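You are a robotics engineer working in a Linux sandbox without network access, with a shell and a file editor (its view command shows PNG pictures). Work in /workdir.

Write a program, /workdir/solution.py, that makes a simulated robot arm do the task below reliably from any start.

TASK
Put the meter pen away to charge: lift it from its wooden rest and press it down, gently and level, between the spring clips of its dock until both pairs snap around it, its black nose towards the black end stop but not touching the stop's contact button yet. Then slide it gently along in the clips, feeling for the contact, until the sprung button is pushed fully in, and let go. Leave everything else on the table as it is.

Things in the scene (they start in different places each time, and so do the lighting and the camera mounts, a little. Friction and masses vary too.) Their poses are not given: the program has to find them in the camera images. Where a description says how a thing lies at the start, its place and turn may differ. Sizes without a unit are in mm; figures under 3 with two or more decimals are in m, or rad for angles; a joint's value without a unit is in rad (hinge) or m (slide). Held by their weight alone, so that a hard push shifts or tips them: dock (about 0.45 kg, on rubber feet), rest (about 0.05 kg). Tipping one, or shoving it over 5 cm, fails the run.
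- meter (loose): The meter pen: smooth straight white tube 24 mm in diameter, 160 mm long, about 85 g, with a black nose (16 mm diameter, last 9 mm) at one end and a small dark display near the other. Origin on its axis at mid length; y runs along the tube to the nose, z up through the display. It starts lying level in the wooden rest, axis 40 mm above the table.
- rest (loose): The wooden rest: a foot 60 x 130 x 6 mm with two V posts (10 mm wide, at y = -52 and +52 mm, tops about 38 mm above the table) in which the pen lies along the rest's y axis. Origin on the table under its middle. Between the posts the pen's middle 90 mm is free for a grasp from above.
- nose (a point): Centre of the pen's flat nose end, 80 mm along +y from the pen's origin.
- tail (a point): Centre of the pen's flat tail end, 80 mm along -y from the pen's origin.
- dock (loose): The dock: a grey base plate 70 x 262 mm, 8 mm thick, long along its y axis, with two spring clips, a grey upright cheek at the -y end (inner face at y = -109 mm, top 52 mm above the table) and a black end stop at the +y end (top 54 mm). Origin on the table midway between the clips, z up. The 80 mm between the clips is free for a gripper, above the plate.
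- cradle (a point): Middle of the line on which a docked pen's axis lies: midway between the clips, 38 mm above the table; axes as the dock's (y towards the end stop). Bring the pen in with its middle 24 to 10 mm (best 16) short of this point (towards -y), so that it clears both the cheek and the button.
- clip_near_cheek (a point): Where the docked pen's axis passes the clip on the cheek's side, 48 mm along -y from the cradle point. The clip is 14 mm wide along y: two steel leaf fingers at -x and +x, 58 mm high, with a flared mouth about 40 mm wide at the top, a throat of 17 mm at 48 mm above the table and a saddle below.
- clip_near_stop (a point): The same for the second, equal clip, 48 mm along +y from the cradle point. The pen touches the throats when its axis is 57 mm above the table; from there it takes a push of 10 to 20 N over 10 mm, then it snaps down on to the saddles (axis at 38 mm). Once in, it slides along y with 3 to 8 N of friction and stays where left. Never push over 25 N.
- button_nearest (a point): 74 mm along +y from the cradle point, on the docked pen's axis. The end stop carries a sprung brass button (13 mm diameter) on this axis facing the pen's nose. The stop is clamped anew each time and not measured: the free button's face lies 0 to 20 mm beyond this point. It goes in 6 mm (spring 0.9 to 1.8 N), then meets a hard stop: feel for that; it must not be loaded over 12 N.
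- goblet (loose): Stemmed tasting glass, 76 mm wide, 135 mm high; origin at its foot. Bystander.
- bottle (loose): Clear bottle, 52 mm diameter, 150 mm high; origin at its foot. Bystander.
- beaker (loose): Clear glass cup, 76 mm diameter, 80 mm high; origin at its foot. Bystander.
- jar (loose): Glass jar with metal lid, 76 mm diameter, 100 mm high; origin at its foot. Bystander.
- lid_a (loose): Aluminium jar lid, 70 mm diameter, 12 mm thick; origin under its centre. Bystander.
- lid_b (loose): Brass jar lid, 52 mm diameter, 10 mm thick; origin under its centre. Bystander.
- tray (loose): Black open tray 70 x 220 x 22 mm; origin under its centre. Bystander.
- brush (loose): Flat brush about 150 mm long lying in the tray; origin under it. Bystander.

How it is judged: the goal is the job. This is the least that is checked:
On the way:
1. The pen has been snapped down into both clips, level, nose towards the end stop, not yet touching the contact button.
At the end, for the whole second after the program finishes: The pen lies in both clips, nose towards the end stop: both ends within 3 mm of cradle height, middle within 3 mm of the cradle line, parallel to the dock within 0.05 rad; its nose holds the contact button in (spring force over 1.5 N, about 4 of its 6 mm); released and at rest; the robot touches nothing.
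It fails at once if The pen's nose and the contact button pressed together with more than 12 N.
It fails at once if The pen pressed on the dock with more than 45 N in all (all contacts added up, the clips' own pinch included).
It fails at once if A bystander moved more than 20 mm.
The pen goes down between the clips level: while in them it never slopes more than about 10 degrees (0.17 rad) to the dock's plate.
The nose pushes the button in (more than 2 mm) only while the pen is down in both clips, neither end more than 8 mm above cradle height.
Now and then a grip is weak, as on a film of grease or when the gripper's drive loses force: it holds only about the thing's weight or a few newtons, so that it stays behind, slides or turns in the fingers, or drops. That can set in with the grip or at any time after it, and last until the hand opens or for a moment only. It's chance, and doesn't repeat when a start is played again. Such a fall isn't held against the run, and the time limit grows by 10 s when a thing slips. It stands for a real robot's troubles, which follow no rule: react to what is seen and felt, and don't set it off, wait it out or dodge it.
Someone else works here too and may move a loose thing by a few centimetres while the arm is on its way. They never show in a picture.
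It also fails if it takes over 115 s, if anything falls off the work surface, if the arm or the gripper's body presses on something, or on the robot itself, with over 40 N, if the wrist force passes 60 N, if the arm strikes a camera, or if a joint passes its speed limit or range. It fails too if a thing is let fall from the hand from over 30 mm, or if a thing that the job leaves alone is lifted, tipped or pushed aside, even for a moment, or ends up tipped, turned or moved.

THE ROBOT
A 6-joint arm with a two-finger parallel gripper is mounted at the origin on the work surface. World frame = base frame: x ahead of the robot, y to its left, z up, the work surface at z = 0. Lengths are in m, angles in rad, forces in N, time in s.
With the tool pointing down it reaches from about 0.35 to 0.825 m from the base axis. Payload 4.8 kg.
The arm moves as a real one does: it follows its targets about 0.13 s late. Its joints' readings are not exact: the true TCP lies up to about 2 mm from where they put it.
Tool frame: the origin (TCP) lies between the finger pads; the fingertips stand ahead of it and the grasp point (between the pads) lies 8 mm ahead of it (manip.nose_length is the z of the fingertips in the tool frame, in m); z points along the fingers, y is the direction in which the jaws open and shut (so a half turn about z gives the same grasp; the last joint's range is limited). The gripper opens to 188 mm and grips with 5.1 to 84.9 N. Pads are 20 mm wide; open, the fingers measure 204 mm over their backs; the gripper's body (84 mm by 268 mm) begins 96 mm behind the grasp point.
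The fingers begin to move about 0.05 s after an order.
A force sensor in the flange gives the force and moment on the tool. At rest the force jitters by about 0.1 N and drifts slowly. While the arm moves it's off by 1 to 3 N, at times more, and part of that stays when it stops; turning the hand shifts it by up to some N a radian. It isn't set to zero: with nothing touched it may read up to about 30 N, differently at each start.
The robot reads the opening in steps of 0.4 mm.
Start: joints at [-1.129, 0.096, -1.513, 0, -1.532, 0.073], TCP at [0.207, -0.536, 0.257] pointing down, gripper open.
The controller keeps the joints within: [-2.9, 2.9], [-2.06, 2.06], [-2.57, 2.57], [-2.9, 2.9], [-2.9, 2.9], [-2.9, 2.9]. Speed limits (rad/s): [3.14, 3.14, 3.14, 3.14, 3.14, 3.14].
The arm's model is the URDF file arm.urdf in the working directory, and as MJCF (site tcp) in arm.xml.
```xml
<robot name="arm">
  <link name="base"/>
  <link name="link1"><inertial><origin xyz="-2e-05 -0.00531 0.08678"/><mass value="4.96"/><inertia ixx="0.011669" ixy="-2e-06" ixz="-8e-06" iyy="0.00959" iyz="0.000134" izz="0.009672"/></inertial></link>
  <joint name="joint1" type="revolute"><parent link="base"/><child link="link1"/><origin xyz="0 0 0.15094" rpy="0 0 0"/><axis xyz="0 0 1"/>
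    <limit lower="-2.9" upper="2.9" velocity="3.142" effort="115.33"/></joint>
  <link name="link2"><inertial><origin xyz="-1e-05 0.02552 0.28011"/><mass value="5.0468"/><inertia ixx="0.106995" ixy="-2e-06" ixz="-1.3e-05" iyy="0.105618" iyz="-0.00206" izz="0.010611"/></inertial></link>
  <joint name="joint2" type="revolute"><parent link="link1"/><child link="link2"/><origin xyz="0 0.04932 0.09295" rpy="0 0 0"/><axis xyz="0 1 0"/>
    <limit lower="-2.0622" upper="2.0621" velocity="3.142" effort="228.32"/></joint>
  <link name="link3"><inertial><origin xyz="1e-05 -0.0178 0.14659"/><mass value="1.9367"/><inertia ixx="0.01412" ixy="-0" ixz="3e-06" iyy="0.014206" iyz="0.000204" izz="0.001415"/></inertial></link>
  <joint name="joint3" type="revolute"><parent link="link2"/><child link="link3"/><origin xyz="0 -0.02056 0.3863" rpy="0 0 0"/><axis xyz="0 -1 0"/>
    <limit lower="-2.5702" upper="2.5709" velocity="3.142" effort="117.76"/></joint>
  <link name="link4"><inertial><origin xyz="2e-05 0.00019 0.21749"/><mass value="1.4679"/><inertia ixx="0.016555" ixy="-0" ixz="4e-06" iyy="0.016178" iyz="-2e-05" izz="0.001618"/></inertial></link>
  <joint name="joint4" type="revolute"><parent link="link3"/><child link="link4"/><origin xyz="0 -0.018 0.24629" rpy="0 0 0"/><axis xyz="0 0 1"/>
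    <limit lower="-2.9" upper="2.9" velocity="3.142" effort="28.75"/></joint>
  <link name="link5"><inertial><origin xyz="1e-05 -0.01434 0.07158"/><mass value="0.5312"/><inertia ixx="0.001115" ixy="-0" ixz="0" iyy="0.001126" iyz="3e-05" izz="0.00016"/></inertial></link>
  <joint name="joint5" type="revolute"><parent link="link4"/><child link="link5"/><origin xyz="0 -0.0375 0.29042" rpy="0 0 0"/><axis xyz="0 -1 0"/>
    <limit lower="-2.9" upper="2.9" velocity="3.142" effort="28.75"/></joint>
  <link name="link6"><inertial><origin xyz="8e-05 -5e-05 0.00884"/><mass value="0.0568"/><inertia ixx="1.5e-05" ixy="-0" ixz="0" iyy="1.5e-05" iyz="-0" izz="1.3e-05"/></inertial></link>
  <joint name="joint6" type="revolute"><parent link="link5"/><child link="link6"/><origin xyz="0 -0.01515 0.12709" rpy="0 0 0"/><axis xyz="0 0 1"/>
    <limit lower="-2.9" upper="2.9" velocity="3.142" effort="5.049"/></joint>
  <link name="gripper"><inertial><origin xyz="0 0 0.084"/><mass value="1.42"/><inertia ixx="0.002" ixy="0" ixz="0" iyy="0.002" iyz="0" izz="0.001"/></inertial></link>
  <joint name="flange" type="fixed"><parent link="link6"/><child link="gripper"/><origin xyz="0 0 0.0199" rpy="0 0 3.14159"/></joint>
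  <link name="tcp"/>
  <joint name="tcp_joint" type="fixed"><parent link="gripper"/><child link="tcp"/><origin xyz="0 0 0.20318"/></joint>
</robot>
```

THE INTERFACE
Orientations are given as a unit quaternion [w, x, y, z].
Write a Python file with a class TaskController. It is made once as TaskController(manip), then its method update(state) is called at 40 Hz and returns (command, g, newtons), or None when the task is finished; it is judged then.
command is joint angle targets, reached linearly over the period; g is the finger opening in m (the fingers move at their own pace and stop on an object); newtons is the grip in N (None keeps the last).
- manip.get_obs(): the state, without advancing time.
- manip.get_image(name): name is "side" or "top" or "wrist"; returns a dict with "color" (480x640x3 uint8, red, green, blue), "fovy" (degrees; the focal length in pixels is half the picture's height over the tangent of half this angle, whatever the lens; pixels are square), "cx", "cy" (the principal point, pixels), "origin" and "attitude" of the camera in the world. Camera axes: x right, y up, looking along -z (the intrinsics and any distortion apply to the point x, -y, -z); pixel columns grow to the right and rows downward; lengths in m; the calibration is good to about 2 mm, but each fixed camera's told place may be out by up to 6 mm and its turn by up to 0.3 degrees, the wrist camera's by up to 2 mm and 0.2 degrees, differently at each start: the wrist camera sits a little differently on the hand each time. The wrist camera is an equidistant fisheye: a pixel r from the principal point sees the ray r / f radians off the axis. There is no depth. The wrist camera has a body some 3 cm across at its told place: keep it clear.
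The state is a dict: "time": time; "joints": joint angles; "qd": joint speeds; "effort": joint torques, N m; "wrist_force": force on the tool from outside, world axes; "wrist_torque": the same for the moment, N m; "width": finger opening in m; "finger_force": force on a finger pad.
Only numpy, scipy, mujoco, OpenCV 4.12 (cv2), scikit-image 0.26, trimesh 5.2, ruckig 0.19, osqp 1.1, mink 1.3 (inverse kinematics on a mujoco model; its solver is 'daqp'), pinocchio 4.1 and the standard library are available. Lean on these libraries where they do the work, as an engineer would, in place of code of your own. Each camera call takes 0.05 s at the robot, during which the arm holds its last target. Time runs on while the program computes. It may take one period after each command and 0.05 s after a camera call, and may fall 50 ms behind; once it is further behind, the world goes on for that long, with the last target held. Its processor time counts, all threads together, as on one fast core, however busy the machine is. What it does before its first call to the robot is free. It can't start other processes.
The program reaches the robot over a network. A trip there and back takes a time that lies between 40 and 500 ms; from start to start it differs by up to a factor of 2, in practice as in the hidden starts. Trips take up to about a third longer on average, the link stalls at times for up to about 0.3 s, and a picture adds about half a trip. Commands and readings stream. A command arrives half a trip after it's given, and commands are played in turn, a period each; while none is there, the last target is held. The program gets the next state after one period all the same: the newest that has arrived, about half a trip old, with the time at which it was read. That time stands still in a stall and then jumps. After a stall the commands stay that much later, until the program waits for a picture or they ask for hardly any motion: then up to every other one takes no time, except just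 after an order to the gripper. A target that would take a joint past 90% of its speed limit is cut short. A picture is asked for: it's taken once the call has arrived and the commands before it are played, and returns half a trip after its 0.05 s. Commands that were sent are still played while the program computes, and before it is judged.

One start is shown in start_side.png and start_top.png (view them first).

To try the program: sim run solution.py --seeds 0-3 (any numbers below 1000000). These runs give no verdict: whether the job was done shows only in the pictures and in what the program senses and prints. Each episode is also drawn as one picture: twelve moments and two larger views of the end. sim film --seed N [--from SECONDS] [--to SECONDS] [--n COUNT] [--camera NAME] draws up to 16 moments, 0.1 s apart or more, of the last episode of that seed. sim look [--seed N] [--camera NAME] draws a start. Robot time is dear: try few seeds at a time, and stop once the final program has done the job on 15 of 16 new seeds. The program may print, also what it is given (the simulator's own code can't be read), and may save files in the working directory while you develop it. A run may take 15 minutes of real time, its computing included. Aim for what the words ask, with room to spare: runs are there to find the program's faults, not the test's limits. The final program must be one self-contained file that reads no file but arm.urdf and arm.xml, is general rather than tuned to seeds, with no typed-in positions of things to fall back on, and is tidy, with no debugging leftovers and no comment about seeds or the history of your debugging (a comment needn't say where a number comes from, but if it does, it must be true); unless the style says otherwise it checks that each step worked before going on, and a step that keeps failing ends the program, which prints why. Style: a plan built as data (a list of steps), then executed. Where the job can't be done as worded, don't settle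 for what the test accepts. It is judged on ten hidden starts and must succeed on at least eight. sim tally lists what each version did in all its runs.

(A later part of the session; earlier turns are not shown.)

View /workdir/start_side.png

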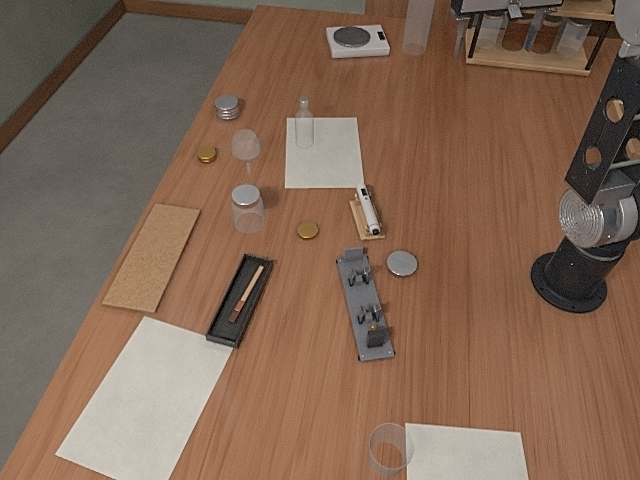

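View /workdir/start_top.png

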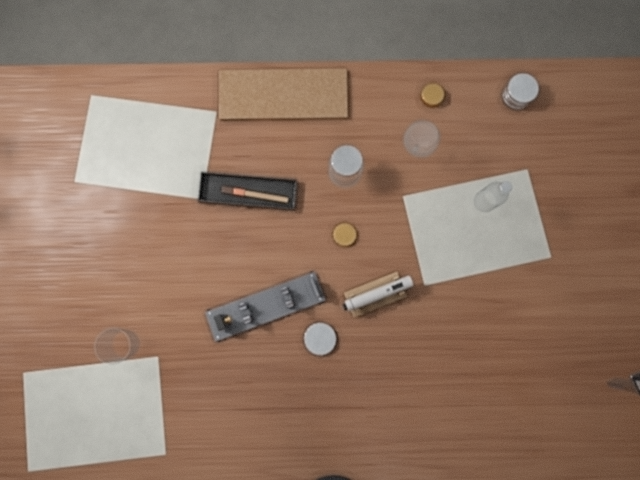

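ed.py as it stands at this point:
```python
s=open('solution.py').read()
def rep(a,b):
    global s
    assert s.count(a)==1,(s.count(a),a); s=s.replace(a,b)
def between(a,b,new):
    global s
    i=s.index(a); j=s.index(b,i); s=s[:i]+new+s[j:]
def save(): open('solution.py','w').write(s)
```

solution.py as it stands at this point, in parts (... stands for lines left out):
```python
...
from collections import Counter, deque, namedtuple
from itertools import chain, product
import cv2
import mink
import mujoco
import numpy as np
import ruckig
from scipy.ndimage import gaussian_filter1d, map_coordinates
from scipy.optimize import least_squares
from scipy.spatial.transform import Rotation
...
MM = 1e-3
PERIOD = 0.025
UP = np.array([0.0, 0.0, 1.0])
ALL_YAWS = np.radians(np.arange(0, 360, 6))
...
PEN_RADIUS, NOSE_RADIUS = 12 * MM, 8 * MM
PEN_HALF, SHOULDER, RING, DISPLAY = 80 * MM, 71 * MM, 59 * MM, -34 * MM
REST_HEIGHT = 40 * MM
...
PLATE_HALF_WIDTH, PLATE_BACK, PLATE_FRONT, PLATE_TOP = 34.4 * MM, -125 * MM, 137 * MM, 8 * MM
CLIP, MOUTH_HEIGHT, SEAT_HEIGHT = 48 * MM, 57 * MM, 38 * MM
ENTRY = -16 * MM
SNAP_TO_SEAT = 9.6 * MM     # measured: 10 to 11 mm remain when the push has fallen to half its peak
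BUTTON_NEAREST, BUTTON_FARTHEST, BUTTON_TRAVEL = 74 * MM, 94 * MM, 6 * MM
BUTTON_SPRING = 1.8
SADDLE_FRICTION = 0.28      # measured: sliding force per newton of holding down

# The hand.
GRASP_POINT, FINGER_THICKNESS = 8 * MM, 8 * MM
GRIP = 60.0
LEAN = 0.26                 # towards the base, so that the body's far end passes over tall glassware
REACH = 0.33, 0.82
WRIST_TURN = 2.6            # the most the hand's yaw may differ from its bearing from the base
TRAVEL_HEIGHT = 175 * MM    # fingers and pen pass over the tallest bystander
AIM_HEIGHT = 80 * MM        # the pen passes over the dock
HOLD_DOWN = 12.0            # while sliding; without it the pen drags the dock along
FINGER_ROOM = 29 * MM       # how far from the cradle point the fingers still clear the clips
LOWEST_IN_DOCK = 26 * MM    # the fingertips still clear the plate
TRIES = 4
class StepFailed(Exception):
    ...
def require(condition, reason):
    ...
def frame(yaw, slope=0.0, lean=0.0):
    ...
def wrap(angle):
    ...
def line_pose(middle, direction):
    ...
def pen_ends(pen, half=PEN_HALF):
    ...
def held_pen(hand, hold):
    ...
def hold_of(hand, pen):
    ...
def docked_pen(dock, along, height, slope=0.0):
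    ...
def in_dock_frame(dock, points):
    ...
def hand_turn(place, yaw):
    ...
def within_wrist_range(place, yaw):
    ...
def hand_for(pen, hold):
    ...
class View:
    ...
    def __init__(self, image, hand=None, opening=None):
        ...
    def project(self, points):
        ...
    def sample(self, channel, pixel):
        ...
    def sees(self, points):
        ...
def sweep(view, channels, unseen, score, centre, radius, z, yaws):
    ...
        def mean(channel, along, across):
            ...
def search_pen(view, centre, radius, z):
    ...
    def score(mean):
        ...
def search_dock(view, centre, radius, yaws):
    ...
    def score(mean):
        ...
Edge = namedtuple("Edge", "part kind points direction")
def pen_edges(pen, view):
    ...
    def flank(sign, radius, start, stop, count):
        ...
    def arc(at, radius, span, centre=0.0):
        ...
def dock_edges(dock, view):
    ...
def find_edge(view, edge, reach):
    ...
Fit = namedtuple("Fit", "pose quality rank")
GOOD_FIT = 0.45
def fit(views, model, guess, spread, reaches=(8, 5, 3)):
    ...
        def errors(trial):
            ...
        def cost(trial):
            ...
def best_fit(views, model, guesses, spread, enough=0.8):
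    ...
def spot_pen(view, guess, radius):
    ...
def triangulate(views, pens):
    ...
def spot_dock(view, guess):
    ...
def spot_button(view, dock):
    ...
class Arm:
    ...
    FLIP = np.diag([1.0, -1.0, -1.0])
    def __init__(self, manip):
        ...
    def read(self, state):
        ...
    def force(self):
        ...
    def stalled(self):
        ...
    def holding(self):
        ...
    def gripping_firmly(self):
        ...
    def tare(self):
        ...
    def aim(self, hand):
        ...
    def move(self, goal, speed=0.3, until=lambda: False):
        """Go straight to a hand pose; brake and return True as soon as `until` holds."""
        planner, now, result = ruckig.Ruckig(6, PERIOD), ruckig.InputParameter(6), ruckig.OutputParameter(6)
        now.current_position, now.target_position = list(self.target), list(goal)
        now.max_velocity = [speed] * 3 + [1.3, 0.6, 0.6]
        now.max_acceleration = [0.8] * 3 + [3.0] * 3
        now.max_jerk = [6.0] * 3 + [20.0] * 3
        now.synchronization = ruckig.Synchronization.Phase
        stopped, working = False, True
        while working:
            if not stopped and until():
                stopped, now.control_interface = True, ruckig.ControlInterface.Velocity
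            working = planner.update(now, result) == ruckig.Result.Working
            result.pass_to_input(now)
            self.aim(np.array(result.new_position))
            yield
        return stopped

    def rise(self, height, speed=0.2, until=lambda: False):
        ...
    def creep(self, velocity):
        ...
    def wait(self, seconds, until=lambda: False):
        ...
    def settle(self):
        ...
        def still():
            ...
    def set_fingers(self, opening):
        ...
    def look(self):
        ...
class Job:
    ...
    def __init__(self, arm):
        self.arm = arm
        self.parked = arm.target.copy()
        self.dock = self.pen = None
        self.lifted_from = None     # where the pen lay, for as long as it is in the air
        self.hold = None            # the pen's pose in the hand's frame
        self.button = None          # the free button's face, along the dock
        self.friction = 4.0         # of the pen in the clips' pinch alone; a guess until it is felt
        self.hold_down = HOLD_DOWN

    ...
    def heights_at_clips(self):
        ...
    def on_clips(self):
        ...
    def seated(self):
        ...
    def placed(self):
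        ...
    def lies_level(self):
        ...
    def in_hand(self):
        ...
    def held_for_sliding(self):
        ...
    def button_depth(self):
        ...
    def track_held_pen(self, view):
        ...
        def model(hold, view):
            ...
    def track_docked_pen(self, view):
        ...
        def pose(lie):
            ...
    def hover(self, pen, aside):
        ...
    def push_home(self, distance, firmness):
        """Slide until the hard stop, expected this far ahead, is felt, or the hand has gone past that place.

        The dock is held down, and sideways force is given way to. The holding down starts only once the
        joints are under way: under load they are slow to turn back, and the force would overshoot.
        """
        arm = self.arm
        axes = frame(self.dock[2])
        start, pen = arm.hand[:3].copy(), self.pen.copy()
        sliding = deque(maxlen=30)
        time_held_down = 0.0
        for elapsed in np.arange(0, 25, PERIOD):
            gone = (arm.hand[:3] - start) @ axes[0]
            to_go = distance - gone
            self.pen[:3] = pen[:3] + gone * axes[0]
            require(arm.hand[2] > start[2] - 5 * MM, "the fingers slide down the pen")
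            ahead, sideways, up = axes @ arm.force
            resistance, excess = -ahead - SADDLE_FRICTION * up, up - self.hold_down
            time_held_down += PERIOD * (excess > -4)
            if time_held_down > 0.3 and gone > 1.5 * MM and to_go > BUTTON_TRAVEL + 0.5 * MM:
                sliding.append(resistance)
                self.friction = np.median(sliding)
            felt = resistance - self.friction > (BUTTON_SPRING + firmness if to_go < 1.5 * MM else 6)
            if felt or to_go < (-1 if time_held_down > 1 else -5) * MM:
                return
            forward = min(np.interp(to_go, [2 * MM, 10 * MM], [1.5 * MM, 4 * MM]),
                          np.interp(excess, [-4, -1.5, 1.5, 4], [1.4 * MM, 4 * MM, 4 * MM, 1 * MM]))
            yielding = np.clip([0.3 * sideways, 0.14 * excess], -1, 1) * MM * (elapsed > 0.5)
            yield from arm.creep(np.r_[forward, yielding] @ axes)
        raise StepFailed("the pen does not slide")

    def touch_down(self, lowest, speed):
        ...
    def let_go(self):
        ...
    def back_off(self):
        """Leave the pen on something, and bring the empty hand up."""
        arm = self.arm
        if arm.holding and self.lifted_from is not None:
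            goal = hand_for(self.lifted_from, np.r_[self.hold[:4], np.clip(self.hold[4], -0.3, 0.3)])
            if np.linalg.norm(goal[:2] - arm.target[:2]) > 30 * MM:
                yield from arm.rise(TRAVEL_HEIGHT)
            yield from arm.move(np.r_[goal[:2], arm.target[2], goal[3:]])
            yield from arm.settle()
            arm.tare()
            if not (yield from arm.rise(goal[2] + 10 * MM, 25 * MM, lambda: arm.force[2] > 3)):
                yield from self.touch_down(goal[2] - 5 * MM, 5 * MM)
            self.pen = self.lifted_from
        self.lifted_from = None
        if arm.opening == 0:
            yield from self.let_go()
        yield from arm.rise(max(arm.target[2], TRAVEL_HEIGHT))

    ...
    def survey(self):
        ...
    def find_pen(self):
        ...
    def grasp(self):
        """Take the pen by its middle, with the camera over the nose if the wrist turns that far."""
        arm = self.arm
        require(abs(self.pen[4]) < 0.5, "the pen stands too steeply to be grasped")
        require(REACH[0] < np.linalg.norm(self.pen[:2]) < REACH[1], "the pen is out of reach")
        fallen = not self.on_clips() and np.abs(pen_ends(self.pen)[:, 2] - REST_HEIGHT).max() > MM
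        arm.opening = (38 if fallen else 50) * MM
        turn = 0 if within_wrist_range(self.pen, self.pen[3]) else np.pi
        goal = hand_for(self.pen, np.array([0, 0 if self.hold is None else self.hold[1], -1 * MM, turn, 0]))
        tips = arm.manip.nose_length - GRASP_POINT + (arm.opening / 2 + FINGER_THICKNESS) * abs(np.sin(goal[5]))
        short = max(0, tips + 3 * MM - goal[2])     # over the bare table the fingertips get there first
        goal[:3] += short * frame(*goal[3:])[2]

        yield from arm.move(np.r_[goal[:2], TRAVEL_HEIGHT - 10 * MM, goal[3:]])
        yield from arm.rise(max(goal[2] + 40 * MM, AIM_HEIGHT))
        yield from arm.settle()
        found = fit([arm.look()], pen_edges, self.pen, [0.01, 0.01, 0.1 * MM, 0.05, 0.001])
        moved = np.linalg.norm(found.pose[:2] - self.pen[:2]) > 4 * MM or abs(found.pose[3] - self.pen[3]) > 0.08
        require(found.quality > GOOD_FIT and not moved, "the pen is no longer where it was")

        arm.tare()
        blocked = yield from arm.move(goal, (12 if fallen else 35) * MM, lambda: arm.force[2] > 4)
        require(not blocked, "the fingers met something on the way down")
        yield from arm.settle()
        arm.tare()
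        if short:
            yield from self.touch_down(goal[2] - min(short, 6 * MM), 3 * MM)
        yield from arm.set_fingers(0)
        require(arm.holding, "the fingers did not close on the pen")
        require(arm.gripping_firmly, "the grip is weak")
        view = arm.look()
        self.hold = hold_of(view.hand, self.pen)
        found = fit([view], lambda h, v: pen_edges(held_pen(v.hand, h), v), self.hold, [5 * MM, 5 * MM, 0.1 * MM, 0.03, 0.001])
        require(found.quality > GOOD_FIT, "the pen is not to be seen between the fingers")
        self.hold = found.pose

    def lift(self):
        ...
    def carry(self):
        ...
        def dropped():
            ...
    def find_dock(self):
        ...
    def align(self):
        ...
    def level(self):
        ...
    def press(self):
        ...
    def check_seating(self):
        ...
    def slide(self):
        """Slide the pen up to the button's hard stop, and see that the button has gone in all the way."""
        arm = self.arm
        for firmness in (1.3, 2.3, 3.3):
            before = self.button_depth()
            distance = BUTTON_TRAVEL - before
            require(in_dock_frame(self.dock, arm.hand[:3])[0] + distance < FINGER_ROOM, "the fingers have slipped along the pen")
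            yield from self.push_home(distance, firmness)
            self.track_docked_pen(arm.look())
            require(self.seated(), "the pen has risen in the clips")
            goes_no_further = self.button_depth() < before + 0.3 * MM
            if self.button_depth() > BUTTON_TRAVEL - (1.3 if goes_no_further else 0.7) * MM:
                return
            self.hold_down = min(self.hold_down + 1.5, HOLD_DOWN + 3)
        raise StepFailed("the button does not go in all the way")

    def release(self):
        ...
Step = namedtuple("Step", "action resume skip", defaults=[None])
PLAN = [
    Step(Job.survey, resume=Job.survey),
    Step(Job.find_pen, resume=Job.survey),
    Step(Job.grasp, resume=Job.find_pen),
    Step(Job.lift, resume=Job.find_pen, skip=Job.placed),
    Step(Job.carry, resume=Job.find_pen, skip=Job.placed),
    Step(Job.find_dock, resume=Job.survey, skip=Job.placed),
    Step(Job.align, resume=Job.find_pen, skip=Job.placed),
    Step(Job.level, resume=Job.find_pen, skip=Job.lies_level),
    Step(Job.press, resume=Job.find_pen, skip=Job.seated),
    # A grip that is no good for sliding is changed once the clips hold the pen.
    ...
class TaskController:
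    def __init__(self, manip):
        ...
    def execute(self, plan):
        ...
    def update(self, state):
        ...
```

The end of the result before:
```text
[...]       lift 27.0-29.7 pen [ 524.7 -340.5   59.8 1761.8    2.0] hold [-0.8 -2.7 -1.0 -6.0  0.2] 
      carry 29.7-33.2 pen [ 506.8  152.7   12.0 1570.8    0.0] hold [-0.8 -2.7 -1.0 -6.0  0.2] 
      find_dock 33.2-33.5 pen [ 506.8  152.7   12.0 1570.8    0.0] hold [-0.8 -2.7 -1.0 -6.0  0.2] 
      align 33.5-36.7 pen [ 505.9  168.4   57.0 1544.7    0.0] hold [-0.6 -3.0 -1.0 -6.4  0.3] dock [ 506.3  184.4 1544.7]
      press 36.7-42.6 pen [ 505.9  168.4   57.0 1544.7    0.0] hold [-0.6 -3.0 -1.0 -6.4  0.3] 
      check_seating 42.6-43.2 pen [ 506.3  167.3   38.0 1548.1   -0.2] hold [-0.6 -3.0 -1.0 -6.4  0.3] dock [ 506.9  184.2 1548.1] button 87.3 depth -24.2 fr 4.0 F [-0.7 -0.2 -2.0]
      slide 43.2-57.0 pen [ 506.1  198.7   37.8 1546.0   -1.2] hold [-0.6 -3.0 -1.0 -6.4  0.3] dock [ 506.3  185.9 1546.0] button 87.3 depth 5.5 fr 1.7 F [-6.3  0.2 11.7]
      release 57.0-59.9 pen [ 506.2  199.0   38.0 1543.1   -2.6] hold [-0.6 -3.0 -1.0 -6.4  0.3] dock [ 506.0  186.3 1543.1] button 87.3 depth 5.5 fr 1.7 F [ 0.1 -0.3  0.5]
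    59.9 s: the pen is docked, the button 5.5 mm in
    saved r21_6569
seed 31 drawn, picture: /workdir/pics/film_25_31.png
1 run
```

```bash
cd /workdir; python - <<'E'
from ed import *
rep('''        """Slide until the hard stop, expected this far ahead, is felt, or the hand has gone past that place.
''','''        """Slide until the hard stop is felt, or the hand is past its expected place; return whether it was felt.
''')
rep("-5) * MM:\n                return\n","-5) * MM:\n                return felt\n")
between("        for firmness in (1.3","        raise StepFailed(\"the button does not",'''        for firmness in (1.3, 1.8, 2.5, 3.3):
            before = self.button_depth()
            distance = BUTTON_TRAVEL - before
            require(in_dock_frame(self.dock, arm.hand[:3])[0] + distance < FINGER_ROOM,
                    "the fingers have slipped along the pen")
            felt = yield from self.push_home(distance, firmness)
            self.track_docked_pen(arm.look())
            require(self.seated(), "the pen has risen in the clips")
            depth = self.button_depth()
            goes_no_further = depth < before + 0.3 * MM     # the dock gave way before the stop could be felt
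            if (felt and depth > BUTTON_TRAVEL - 0.6 * MM) or (goes_no_further and depth > BUTTON_TRAVEL - 1.2 * MM):
                return
            self.hold_down = min(self.hold_down + 1.5, HOLD_DOWN + 3)
''')
rep("        self.hold = None            # the pen's pose in the hand's frame","        self.hold = np.array([0, JAW_MIDDLE, 0, 0, 0])      # the pen's pose in the hand's frame")
rep("0 if self.hold is None else self.hold[1]","self.hold[1]")
rep("GRIP = 60.0\n","JAW_MIDDLE = -1.5 * MM      # where across the hand a held pen shows, on average; each grasp measures it anew\nGRIP = 60.0\n")
rep("[1.3, 0.6, 0.6]","[1.1, 0.6, 0.6]")
rep("if arm.holding and self.lifted_from is not None:","if self.lifted_from is not None and arm.state[\"width\"] > NOSE_RADIUS:")
save()
E
awk 'length>120{print FILENAME": "FNR": "length}' solution.py; cat -n solution.py | sed -n '1,60p;345,820p'
```

```text
solution.py: 163: 124
solution.py: 265: 122
solution.py: 268: 125
solution.py: 316: 126
solution.py: 571: 125
solution.py: 674: 127
solution.py: 716: 127
     1	"""Lift the meter pen from its rest, snap it into the dock's clips and slide it on to the contact button.
     2	
     3	The job is the list PLAN at the end of this file; TaskController works through it. Poses are arrays:
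     4	dock (x, y, yaw), pen (x, y, z, yaw, slope) and hand (x, y, z of the grasp point, yaw, slope, lean).
     5	"""
     6	from collections import Counter, deque, namedtuple
     7	from itertools import chain, product
     8	
     9	import cv2
    10	import mink
    11	import mujoco
    12	import numpy as np
    13	import ruckig
    14	from scipy.ndimage import gaussian_filter1d, map_coordinates
    15	from scipy.optimize import least_squares
    16	from scipy.spatial.transform import Rotation
    17	
    18	cv2.setNumThreads(1)
    19	
    20	MM = 1e-3
    21	PERIOD = 0.025
    22	UP = np.array([0.0, 0.0, 1.0])
    23	ALL_YAWS = np.radians(np.arange(0, 360, 6))
    24	
    25	# The pen, from its middle towards its nose. Ring and display edge were measured in wrist pictures.
    26	PEN_RADIUS, NOSE_RADIUS = 12 * MM, 8 * MM
    27	PEN_HALF, SHOULDER, RING, DISPLAY = 80 * MM, 71 * MM, 59 * MM, -34 * MM
    28	REST_HEIGHT = 40 * MM
    29	
    30	# The dock, from the cradle point towards the end stop. The plate's outline is as measured in wrist pictures.
    31	PLATE_HALF_WIDTH, PLATE_BACK, PLATE_FRONT, PLATE_TOP = 34.4 * MM, -125 * MM, 137 * MM, 8 * MM
    32	CLIP, MOUTH_HEIGHT, SEAT_HEIGHT = 48 * MM, 57 * MM, 38 * MM
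    33	ENTRY = -16 * MM
    34	SNAP_TO_SEAT = 9.6 * MM     # measured: 10 to 11 mm remain when the push has fallen to half its peak
    35	BUTTON_NEAREST, BUTTON_FARTHEST, BUTTON_TRAVEL = 74 * MM, 94 * MM, 6 * MM
    36	BUTTON_SPRING = 1.8
    37	SADDLE_FRICTION = 0.28      # measured: sliding force per newton of holding down
    38	
    39	# The hand.
    40	GRASP_POINT, FINGER_THICKNESS = 8 * MM, 8 * MM
    41	JAW_MIDDLE = -1.5 * MM      # where across the hand a held pen shows, on average; each grasp measures it anew
    42	GRIP = 60.0
    43	LEAN = 0.26                 # towards the base, so that the body's far end passes over tall glassware
    44	REACH = 0.33, 0.82
    45	WRIST_TURN = 2.6            # the most the hand's yaw may differ from its bearing from the base
    46	TRAVEL_HEIGHT = 175 * MM    # fingers and pen pass over the tallest bystander
    47	AIM_HEIGHT = 80 * MM        # the pen passes over the dock
    48	HOLD_DOWN = 12.0            # while sliding; without it the pen drags the dock along
    49	FINGER_ROOM = 29 * MM       # how far from the cradle point the fingers still clear the clips
    50	LOWEST_IN_DOCK = 26 * MM    # the fingertips still clear the plate
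    51	TRIES = 4
    52	
    53	
    54	class StepFailed(Exception):
    55	    """A step's check did not pass."""
    56	
    57	
    58	def require(condition, reason):
    59	    if not condition:
    60	        raise StepFailed(reason)
   345	
   346	def triangulate(views, pens):
   347	    """The pen whose ends lie on the lines of sight of all these single-picture poses."""
   348	    ends = []
   349	    for points in zip(*map(pen_ends, pens)):
   350	        rays = [point - view.origin for point, view in zip(points, views)]
   351	        across = [np.eye(3) - np.outer(ray, ray) / (ray @ ray) for ray in rays]
   352	        ends.append(np.linalg.solve(sum(across), sum(a @ view.origin for a, view in zip(across, views))))
   353	    return line_pose(np.mean(ends, axis=0), ends[1] - ends[0])
   354	
   355	
   356	def spot_dock(view, guess):
   357	    """The dock, tracked from its last pose or, if it has been moved, searched for nearby."""
   358	    spread = [0.02, 0.02, 0.1]
   359	    found = fit([view], dock_edges, guess, spread)
   360	    if found.quality < 0.6:
   361	        guess = search_dock(view, guess, 80 * MM, guess[2] + np.radians(np.arange(-30, 31, 3)))
   362	        found = max(found, fit([view], dock_edges, guess, spread, (14, 8, 5, 3)), key=lambda one: one.rank)
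   363	    require(found.quality > GOOD_FIT, "the dock is not to be seen")
   364	    return found.pose
   365	
   366	
   367	def spot_button(view, dock):
   368	    """Where along the dock the free button's face is. What shows is its upper rim."""
   369	    along, left, _ = frame(dock[2])
   370	    places = np.arange(BUTTON_NEAREST - 5 * MM, BUTTON_FARTHEST + 6 * MM, 0.1 * MM)
   371	    axis = docked_pen(dock, 0, SEAT_HEIGHT + 5 * MM)[:3] + places[:, None, None] * along
   372	    pixel = view.project(axis + np.outer(np.arange(-2, 5) * MM, left))
   373	    brass = (view.sample(view.warm, pixel) * view.sample(view.light, pixel)).mean(axis=1)
   374	    brass -= brass[:15].mean()
   375	    require(brass.max() > 0.06, "the button is not to be seen")
   376	    return places[np.argmax(brass > 0.45 * brass.max())]
   377	
   378	
   379	# --------------------------------------------------------------------------------------------------- arm
   380	
   381	class Arm:
   382	    """Hand targets, readings and pictures. Motions are generators that yield once per control period."""
   383	
   384	    FLIP = np.diag([1.0, -1.0, -1.0])
   385	
   386	    def __init__(self, manip):
   387	        self.manip = manip
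   388	        self.kinematics = mink.Configuration(mujoco.MjModel.from_xml_path("arm.xml"))
   389	        self.task = mink.FrameTask("tcp", "site", position_cost=1.0, orientation_cost=0.3)
   390	        self.history = deque(maxlen=12)
   391	        self.read(manip.get_obs())
   392	        self.joints = np.array(self.state["joints"])
   393	        self.target = self.hand.copy()
   394	        self.opening = self.state["width"]
   395	        self.zero = self.state["wrist_force"]
   396	
   397	    def read(self, state):
   398	        self.state = state
   399	        self.history.append(state)
   400	        self.kinematics.update(state["joints"])
   401	        tcp = self.kinematics.get_transform_frame_to_world("tcp", "site")
   402	        tool = tcp.rotation().as_matrix()
   403	        yaw, dip, lean = Rotation.from_matrix(tool @ self.FLIP).as_euler("ZYX")
   404	        self.hand = np.r_[tcp.translation() + GRASP_POINT * tool[:, 2], yaw, -dip, lean]
   405	
   406	    @property
   407	    def force(self):
   408	        return np.mean([state["wrist_force"] for state in list(self.history)[-4:]], axis=0) - self.zero
   409	
   410	    @property
   411	    def stalled(self):
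   412	        return len(self.history) > 3 and self.history[-1]["time"] == self.history[-4]["time"]
   413	
   414	    @property
   415	    def holding(self):
   416	        return abs(self.state["width"] - 2 * PEN_RADIUS) < 4 * MM and self.opening == 0
   417	
   418	    @property
   419	    def gripping_firmly(self):
   420	        return self.holding and self.state["finger_force"] > 0.75 * GRIP
   421	
   422	    def tare(self):
   423	        self.zero = np.mean([state["wrist_force"] for state in self.history], axis=0)
   424	
   425	    def aim(self, hand):
   426	        self.target = np.array(hand, float)
   427	        tool = frame(*hand[3:]).T @ self.FLIP
   428	        self.task.set_target(mink.SE3.from_rotation_and_translation(mink.SO3.from_matrix(tool),
   429	                                                                    hand[:3] - GRASP_POINT * tool[:, 2]))
   430	        self.kinematics.update(self.joints)
   431	        for _ in range(2):
   432	            self.kinematics.integrate_inplace(mink.solve_ik(self.kinematics, [self.task], 1.0, "daqp", 1e-6), 1.0)
   433	        self.joints = self.kinematics.q
   434	
   435	    def move(self, goal, speed=0.3, until=lambda: False):
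   436	        """Go straight to a hand pose; brake and return True as soon as `until` holds."""
   437	        planner, now, result = ruckig.Ruckig(6, PERIOD), ruckig.InputParameter(6), ruckig.OutputParameter(6)
   438	        now.current_position, now.target_position = list(self.target), list(goal)
   439	        now.max_velocity = [speed] * 3 + [1.1, 0.6, 0.6]
   440	        now.max_acceleration = [0.8] * 3 + [3.0] * 3
   441	        now.max_jerk = [6.0] * 3 + [20.0] * 3
   442	        now.synchronization = ruckig.Synchronization.Phase
   443	        stopped, working = False, True
   444	        while working:
   445	            if not stopped and until():
   446	                stopped, now.control_interface = True, ruckig.ControlInterface.Velocity
   447	            working = planner.update(now, result) == ruckig.Result.Working
   448	            result.pass_to_input(now)
   449	            self.aim(np.array(result.new_position))
   450	            yield
   451	        return stopped
   452	
   453	    def rise(self, height, speed=0.2, until=lambda: False):
   454	        return self.move(np.r_[self.target[:2], height, self.target[3:]], speed, until)
   455	
   456	    def creep(self, velocity):
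   457	        """One period at this velocity, or at none while no fresh reading is coming in."""
   458	        if not self.stalled:
   459	            self.aim(self.target + np.r_[velocity * PERIOD, 0, 0, 0])
   460	        yield
   461	
   462	    def wait(self, seconds, until=lambda: False):
   463	        for _ in range(round(seconds / PERIOD)):
   464	            if until():
   465	                return
   466	            yield
   467	
   468	    def settle(self):
   469	        """Wait until the readings show the arm at rest near its target."""
   470	        def still():
   471	            turned = np.ptp([state["joints"] for state in list(self.history)[-5:]], axis=0)
   472	            near = np.linalg.norm(self.hand[:3] - self.target[:3]) < 1.5 * MM
   473	            return near and turned.max() < 5e-4 and not self.stalled
   474	        yield from self.wait(0.2)
   475	        yield from self.wait(1.3, still)
   476	
   477	    def set_fingers(self, opening):
   478	        self.opening = opening
   479	        if opening > 0:
   480	            yield from self.wait(2.0, lambda: abs(self.state["width"] - opening) < 2 * MM)
   481	        else:
   482	            yield from self.wait(1.5, lambda: self.state["finger_force"] > 0.8 * GRIP)
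   483	            yield from self.wait(0.15)
   484	
   485	    def look(self):
   486	        image = self.manip.get_image("wrist")
   487	        self.read(self.manip.get_obs())
   488	        return View(image, self.hand, self.state["width"])
   489	
   490	
   491	# --------------------------------------------------------------------------------------------------- job
   492	
   493	class Job:
   494	    """The steps of the plan and what they have found out."""
   495	
   496	    def __init__(self, arm):
   497	        self.arm = arm
   498	        self.parked = arm.target.copy()
   499	        self.dock = self.pen = None
   500	        self.lifted_from = None     # where the pen lay, for as long as it is in the air
   501	        self.hold = np.array([0, JAW_MIDDLE, 0, 0, 0])      # the pen's pose in the hand's frame
   502	        self.button = None          # the free button's face, along the dock
   503	        self.friction = 4.0         # of the pen in the clips' pinch alone; a guess until it is felt
   504	        self.hold_down = HOLD_DOWN
   505	
   506	    # What is known about the pen.
   507	
   508	    def heights_at_clips(self):
   509	        """The pen's height at each clip if it lies along the dock, nose to the stop; otherwise None."""
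   510	        tail, nose = in_dock_frame(self.dock, pen_ends(self.pen))
   511	        if max(abs(tail[1]), abs(nose[1])) > 9 * MM or tail[0] > -CLIP or nose[0] < CLIP + 5 * MM:
   512	            return None
   513	        return np.interp([-CLIP, CLIP], [tail[0], nose[0]], [tail[2], nose[2]])
   514	
   515	    def on_clips(self):
   516	        heights = self.heights_at_clips()
   517	        return heights is not None and SEAT_HEIGHT - 9 * MM < heights.min() and heights.max() < MOUTH_HEIGHT + 8 * MM
   518	
   519	    def seated(self):
   520	        return self.on_clips() and self.heights_at_clips().max() < SEAT_HEIGHT + 8 * MM
   521	
   522	    def placed(self):
   523	        """The pen is caught by a clip, or lies in their mouths clear of both cheek and button."""
   524	        return self.on_clips() and (self.heights_at_clips().min() < SEAT_HEIGHT + 8 * MM
   525	                                    or abs(in_dock_frame(self.dock, self.pen[:3])[0] - ENTRY) < 7 * MM)
   526	
   527	    def lies_level(self):
   528	        return abs(self.pen[4]) < 0.1
   529	
   530	    def in_hand(self):
   531	        return self.arm.holding
   532	
   533	    def held_for_sliding(self):
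   534	        """The camera is over the nose, and the fingers will stay clear of the clip ahead."""
   535	        farthest = BUTTON_FARTHEST + BUTTON_TRAVEL - PEN_HALF
   536	        return np.cos(self.hold[3]) > 0 and farthest - self.hold[0] < FINGER_ROOM
   537	
   538	    def button_depth(self):
   539	        return in_dock_frame(self.dock, pen_ends(self.pen))[1, 0] - self.button
   540	
   541	    def track_held_pen(self, view):
   542	        """Update the pen's pose in the hand, in case it has slipped."""
   543	        require(self.arm.holding, "the pen is no longer in the hand")
   544	
   545	        def model(hold, view):
   546	            return pen_edges(held_pen(view.hand, hold), view)
   547	
   548	        found = fit([view], model, self.hold, [2 * MM, 1 * MM, 0.2 * MM, 0.005, 0.002], (4, 3))
   549	        if found.quality < 0.75:
   550	            slips = [[shift * MM, 0, 0, 0, slope] for slope in (0, 0.2, -0.2) for shift in (0, 8, -8, 18, -18)]
   551	            slipped = best_fit([view], model, self.hold + slips, [20 * MM, 0.3 * MM, 6 * MM, 0.003, 0.1])
   552	            if slipped.rank > found.rank + 0.08:
   553	                print("the pen has shifted in the fingers")
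   554	                found = slipped
   555	        require(found.quality > GOOD_FIT, "the pen has turned too far in the fingers to be made out")
   556	        self.hold = found.pose
   557	        self.pen = held_pen(view.hand, self.hold)
   558	
   559	    def track_docked_pen(self, view):
   560	        """Update the dock and the pen on its clips. Seen aslant, each end shows whether it is in or out."""
   561	        self.dock = spot_dock(view, self.dock)
   562	        axes = frame(self.dock[2])
   563	
   564	        def pose(lie):
   565	            return docked_pen(self.dock, lie[0], *lie[2:]) + np.r_[lie[1] * axes[1], 0, 0]
   566	
   567	        along = in_dock_frame(self.dock, self.pen[:3])[0]
   568	        ends = product((SEAT_HEIGHT, MOUTH_HEIGHT), repeat=2)
   569	        guesses = [(along + shift * MM, 0, (tail + nose) / 2, (nose - tail) / (2 * CLIP))
   570	                   for shift, (tail, nose) in product((0, -7, 7, -14, -21), ends)]
   571	        found = best_fit([view], lambda lie, v: pen_edges(pose(lie), v), guesses, [20 * MM, 0.3 * MM, 0.3 * MM, 0.004], 0.65)
   572	        require(found.quality > GOOD_FIT, "the pen is not to be seen in the clips")
   573	        self.pen = pose(found.pose)
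   574	
   575	    # Motions shared by the steps.
   576	
   577	    def hover(self, pen, aside):
   578	        """Look down on a pen from the travel height, with the hand this far to the left of it."""
   579	        yaw, _ = hand_turn(pen, pen[3] + np.pi * (not within_wrist_range(pen, pen[3])))
   580	        place = pen[:2] + [-55 * MM, aside] @ frame(yaw)[:2, :2]
   581	        place *= np.clip(np.linalg.norm(place), 0.35, 0.78) / np.linalg.norm(place)
   582	        yield from self.arm.move(np.r_[place, TRAVEL_HEIGHT, yaw, 0, 0])
   583	        yield from self.arm.settle()
   584	        return self.arm.look()
   585	
   586	    def push_home(self, distance, firmness):
   587	        """Slide until the hard stop is felt, or the hand is past its expected place; return whether it was felt.
   588	
   589	        The dock is held down, and sideways force is given way to. The holding down starts only once the
   590	        joints are under way: under load they are slow to turn back, and the force would overshoot.
   591	        """
   592	        arm = self.arm
   593	        axes = frame(self.dock[2])
   594	        start, pen = arm.hand[:3].copy(), self.pen.copy()
   595	        sliding = deque(maxlen=30)
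   596	        time_held_down = 0.0
   597	        for elapsed in np.arange(0, 25, PERIOD):
   598	            gone = (arm.hand[:3] - start) @ axes[0]
   599	            to_go = distance - gone
   600	            self.pen[:3] = pen[:3] + gone * axes[0]
   601	            require(arm.hand[2] > start[2] - 5 * MM, "the fingers slide down the pen")
   602	            ahead, sideways, up = axes @ arm.force
   603	            resistance, excess = -ahead - SADDLE_FRICTION * up, up - self.hold_down
   604	            time_held_down += PERIOD * (excess > -4)
   605	            if time_held_down > 0.3 and gone > 1.5 * MM and to_go > BUTTON_TRAVEL + 0.5 * MM:
   606	                sliding.append(resistance)
   607	                self.friction = np.median(sliding)
   608	            felt = resistance - self.friction > (BUTTON_SPRING + firmness if to_go < 1.5 * MM else 6)
   609	            if felt or to_go < (-1 if time_held_down > 1 else -5) * MM:
   610	                return felt
   611	            forward = min(np.interp(to_go, [2 * MM, 10 * MM], [1.5 * MM, 4 * MM]),
   612	                          np.interp(excess, [-4, -1.5, 1.5, 4], [1.4 * MM, 4 * MM, 4 * MM, 1 * MM]))
   613	            yielding = np.clip([0.3 * sideways, 0.14 * excess], -1, 1) * MM * (elapsed > 0.5)
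   614	            yield from arm.creep(np.r_[forward, yielding] @ axes)
   615	        raise StepFailed("the pen does not slide")
   616	
   617	    def touch_down(self, lowest, speed):
   618	        """Creep down until something is felt, then take the pressure off."""
   619	        arm = self.arm
   620	        while arm.force[2] < 3 and arm.target[2] > lowest:
   621	            yield from arm.creep(-speed * UP)
   622	        yield from arm.wait(0.6, lambda: arm.force[2] > 3)
   623	        if arm.force[2] > 3:
   624	            yield from arm.rise(arm.hand[2])
   625	
   626	    def let_go(self):
   627	        """Move the target to where the hand is, so that it won't spring forward, and open."""
   628	        arm = self.arm
   629	        yield from arm.move(arm.target + wrap(arm.hand - arm.target))
   630	        yield from arm.set_fingers(50 * MM)
   631	
   632	    def back_off(self):
   633	        """Leave the pen on something, and bring the empty hand up."""
   634	        arm = self.arm
   635	        if self.lifted_from is not None and arm.state["width"] > NOSE_RADIUS:
   636	            goal = hand_for(self.lifted_from, np.r_[self.hold[:4], np.clip(self.hold[4], -0.3, 0.3)])
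   637	            if np.linalg.norm(goal[:2] - arm.target[:2]) > 30 * MM:
   638	                yield from arm.rise(TRAVEL_HEIGHT)
   639	            yield from arm.move(np.r_[goal[:2], arm.target[2], goal[3:]])
   640	            yield from arm.settle()
   641	            arm.tare()
   642	            if not (yield from arm.rise(goal[2] + 10 * MM, 25 * MM, lambda: arm.force[2] > 3)):
   643	                yield from self.touch_down(goal[2] - 5 * MM, 5 * MM)
   644	            self.pen = self.lifted_from
   645	        self.lifted_from = None
   646	        if arm.opening == 0:
   647	            yield from self.let_go()
   648	        yield from arm.rise(max(arm.target[2], TRAVEL_HEIGHT))
   649	
   650	    # The steps.
   651	
   652	    def survey(self):
   653	        """Find dock and pen roughly, in the overhead picture."""
   654	        arm = self.arm
   655	        if np.linalg.norm(arm.target - self.parked) > MM:
   656	            yield from arm.move(self.parked)
   657	        view = View(arm.manip.get_image("top"))
   658	        middle = view.origin - view.axes[:, 2] * view.origin[2] / view.axes[2, 2]
   659	        self.dock = search_dock(view, middle, 0.42, ALL_YAWS)
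   660	        fits = [fit([view], pen_edges, guess, [0.01, 0.01, 0.003, 0.1, 0.01], (3, 2))
   661	                for guess in search_pen(view, middle, 0.42, REST_HEIGHT)]
   662	        fits = [one for one in fits if one.quality > 0.3 and REACH[0] < np.linalg.norm(one.pose[:2]) < REACH[1]]
   663	        require(fits, "no pen within reach in the overhead picture")
   664	        self.pen = fits[0].pose
   665	
   666	    def find_pen(self):
   667	        """Measure the pen in two wrist pictures, taken from either side of it."""
   668	        self.arm.opening = 100 * MM
   669	        first = yield from self.hover(self.pen, 35 * MM)
   670	        rough = spot_pen(first, self.pen, 0.2)
   671	        left = frame(*rough[3:])[1] * (1 if within_wrist_range(rough, rough[3]) else -1)
   672	        second = yield from self.hover(rough, -65 * MM if (first.origin - rough[:3]) @ left > 0 else 35 * MM)
   673	        views = [first, second]
   674	        found = fit(views, pen_edges, triangulate(views, [rough, spot_pen(second, rough, 0.07)]), [0.02, 0.02, 0.02, 0.1, 0.2])
   675	        self.pen = rough
   676	        require(found.quality > GOOD_FIT and 0 < found.pose[2] < 0.1, "the two pictures of the pen disagree")
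   677	        self.pen = found.pose
   678	        if np.linalg.norm(self.pen[:2] - self.dock[:2]) < 80 * MM:
   679	            self.dock = spot_dock(second, self.dock)
   680	        for height in (PEN_RADIUS, SEAT_HEIGHT if self.on_clips() else REST_HEIGHT, MOUTH_HEIGHT):
   681	            if np.abs(pen_ends(self.pen, CLIP)[:, 2] - height).max() < 6 * MM:
   682	                self.pen[[2, 4]] = height, 0
   683	
   684	    def grasp(self):
   685	        """Take the pen by its middle, with the camera over the nose if the wrist turns that far."""
   686	        arm = self.arm
   687	        require(abs(self.pen[4]) < 0.5, "the pen stands too steeply to be grasped")
   688	        require(REACH[0] < np.linalg.norm(self.pen[:2]) < REACH[1], "the pen is out of reach")
   689	        fallen = not self.on_clips() and np.abs(pen_ends(self.pen)[:, 2] - REST_HEIGHT).max() > MM
   690	        arm.opening = (38 if fallen else 50) * MM
   691	        turn = 0 if within_wrist_range(self.pen, self.pen[3]) else np.pi
   692	        goal = hand_for(self.pen, np.array([0, self.hold[1], -1 * MM, turn, 0]))
   693	        tips = arm.manip.nose_length - GRASP_POINT + (arm.opening / 2 + FINGER_THICKNESS) * abs(np.sin(goal[5]))
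   694	        short = max(0, tips + 3 * MM - goal[2])     # over the bare table the fingertips get there first
   695	        goal[:3] += short * frame(*goal[3:])[2]
   696	
   697	        yield from arm.move(np.r_[goal[:2], TRAVEL_HEIGHT - 10 * MM, goal[3:]])
   698	        yield from arm.rise(max(goal[2] + 40 * MM, AIM_HEIGHT))
   699	        yield from arm.settle()
   700	        found = fit([arm.look()], pen_edges, self.pen, [0.01, 0.01, 0.1 * MM, 0.05, 0.001])
   701	        moved = np.linalg.norm(found.pose[:2] - self.pen[:2]) > 4 * MM or abs(found.pose[3] - self.pen[3]) > 0.08
   702	        require(found.quality > GOOD_FIT and not moved, "the pen is no longer where it was")
   703	
   704	        arm.tare()
   705	        blocked = yield from arm.move(goal, (12 if fallen else 35) * MM, lambda: arm.force[2] > 4)
   706	        require(not blocked, "the fingers met something on the way down")
   707	        yield from arm.settle()
   708	        arm.tare()
   709	        if short:
   710	            yield from self.touch_down(goal[2] - min(short, 6 * MM), 3 * MM)
   711	        yield from arm.set_fingers(0)
   712	        require(arm.holding, "the fingers did not close on the pen")
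   713	        require(arm.gripping_firmly, "the grip is weak")
   714	        view = arm.look()
   715	        self.hold = hold_of(view.hand, self.pen)
   716	        found = fit([view], lambda h, v: pen_edges(held_pen(v.hand, h), v), self.hold, [5 * MM, 5 * MM, 0.1 * MM, 0.03, 0.001])
   717	        require(found.quality > GOOD_FIT, "the pen is not to be seen between the fingers")
   718	        self.hold = found.pose
   719	
   720	    def lift(self):
   721	        """Raise the pen a little and see that it comes along, then take it up to the travel height."""
   722	        arm = self.arm
   723	        self.lifted_from = self.pen.copy()
   724	        yield from arm.rise(arm.target[2] + 20 * MM, 0.05)
   725	        yield from arm.settle()
   726	        self.track_held_pen(arm.look())
   727	        require(arm.gripping_firmly, "the grip is weak")
   728	        require(self.pen[2] > self.lifted_from[2] + 16 * MM, "the pen is sliding out of the fingers")
   729	        yield from arm.rise(TRAVEL_HEIGHT, 0.2, lambda: not arm.holding)
   730	        require(arm.holding, "the pen has dropped")
   731	
   732	    def carry(self):
   733	        """Bring the pen over the dock, noting where it was last held."""
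   734	        arm = self.arm
   735	
   736	        def dropped():
   737	            if arm.holding:
   738	                self.pen = np.r_[arm.hand[:2], PEN_RADIUS, arm.hand[3] + self.hold[3], 0]
   739	            return not arm.holding
   740	
   741	        yield from arm.move(hand_for(docked_pen(self.dock, ENTRY, TRAVEL_HEIGHT), self.hold), 0.25, dropped)
   742	        yield from arm.settle()
   743	        require(not dropped(), "the pen has dropped")
   744	
   745	    def find_dock(self):
   746	        """Measure the dock in a wrist picture: it may have been moved since the survey."""
   747	        yield from self.arm.wait(0.1)
   748	        self.dock = spot_dock(self.arm.look(), self.dock)
   749	
   750	    def align(self):
   751	        """Line the pen up just over the clips, correcting until one picture shows pen and dock in line."""
   752	        arm = self.arm
   753	        for _ in range(4):
   754	            goal = hand_for(docked_pen(self.dock, ENTRY, AIM_HEIGHT), self.hold)
   755	            if np.linalg.norm(goal[:2] - arm.target[:2]) > 10 * MM:
   756	                yield from arm.move(np.r_[goal[:2], arm.target[2], goal[3:]])
   757	            yield from arm.move(goal, 0.15)
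   758	            yield from arm.settle()
   759	            view = arm.look()
   760	            self.track_held_pen(view)
   761	            require(abs(self.hold[4]) < 0.3 and abs(in_dock_frame(self.dock, view.hand[:3])[0]) < FINGER_ROOM,
   762	                    "the pen has slipped too far in the fingers")
   763	            self.dock = spot_dock(view, self.dock)
   764	            wanted = docked_pen(self.dock, ENTRY, AIM_HEIGHT)
   765	            if np.abs(pen_ends(self.pen) - pen_ends(wanted)).max() < 3 * MM:
   766	                yield from arm.move(hand_for(docked_pen(self.dock, ENTRY, MOUTH_HEIGHT + 8 * MM), self.hold), 0.05)
   767	                yield from arm.settle()
   768	                arm.tare()
   769	                self.pen, self.lifted_from = docked_pen(self.dock, ENTRY, MOUTH_HEIGHT), None
   770	                return
   771	        raise StepFailed("pen and dock don't come into line")
   772	
   773	    def level(self):
   774	        """A slip has left only one end in its clip: swing the other end down into its own."""
   775	        arm = self.arm
   776	        seated = docked_pen(self.dock, in_dock_frame(self.dock, self.pen[:3])[0], SEAT_HEIGHT + 1.5 * MM)
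   777	        blocked = yield from arm.move(hand_for(seated, self.hold), 2.5 * MM, lambda: arm.force[2] > 18)
   778	        require(not blocked, "the raised end does not go in")
   779	        self.pen = seated
   780	
   781	    def press(self):
   782	        """Push down until the force has peaked and fallen as the clips snap shut, and follow the pen in."""
   783	        arm = self.arm
   784	        seat = arm.hand[2] - (held_pen(arm.hand, self.hold)[2] - SEAT_HEIGHT)
   785	        peak = 0.0
   786	        for _ in range(round(14 / PERIOD)):
   787	            push = arm.force[2]
   788	            peak = max(peak, push)
   789	            if peak > 7 and push < 0.5 * peak:
   790	                break
   791	            require(arm.holding, "the pen has left the fingers")
   792	            require(arm.gripping_firmly or not 1.5 < peak < 7, "the grip is weak")
   793	            require(push < 23, "the pen does not go in")
   794	            require(arm.hand[2] > seat + (7 * MM if peak <= 7 else -6 * MM), "no snap: the pen slides in the fingers")
   795	            speed = np.clip(0.4 * MM * (22.5 - push), 0, 5 * MM if arm.target[2] > seat + 2 * MM else 2.5 * MM)
   796	            yield from arm.creep(-speed * UP)
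   797	        else:
   798	            raise StepFailed("the pen does not go in")
   799	        near_seat = max(arm.hand[2] - SNAP_TO_SEAT, LOWEST_IN_DOCK)
   800	        while arm.target[2] > near_seat:
   801	            yield from arm.creep(-4 * MM * UP)
   802	
   803	    def check_seating(self):
   804	        """See that the pen lies level in both clips, and where the button is."""
   805	        yield from self.arm.settle()
   806	        view = self.arm.look()
   807	        self.track_docked_pen(view)
   808	        require(self.seated(), "the pen is not down in both clips")
   809	        if self.button is None:
   810	            self.button = spot_button(view, self.dock)
   811	
   812	    def slide(self):
   813	        """Slide the pen up to the button's hard stop, and see that the button has gone in all the way."""
   814	        arm = self.arm
   815	        for firmness in (1.3, 1.8, 2.5, 3.3):
   816	            before = self.button_depth()
   817	            distance = BUTTON_TRAVEL - before
   818	            require(in_dock_frame(self.dock, arm.hand[:3])[0] + distance < FINGER_ROOM,
   819	                    "the fingers have slipped along the pen")
   820	            felt = yield from self.push_home(distance, firmness)
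```

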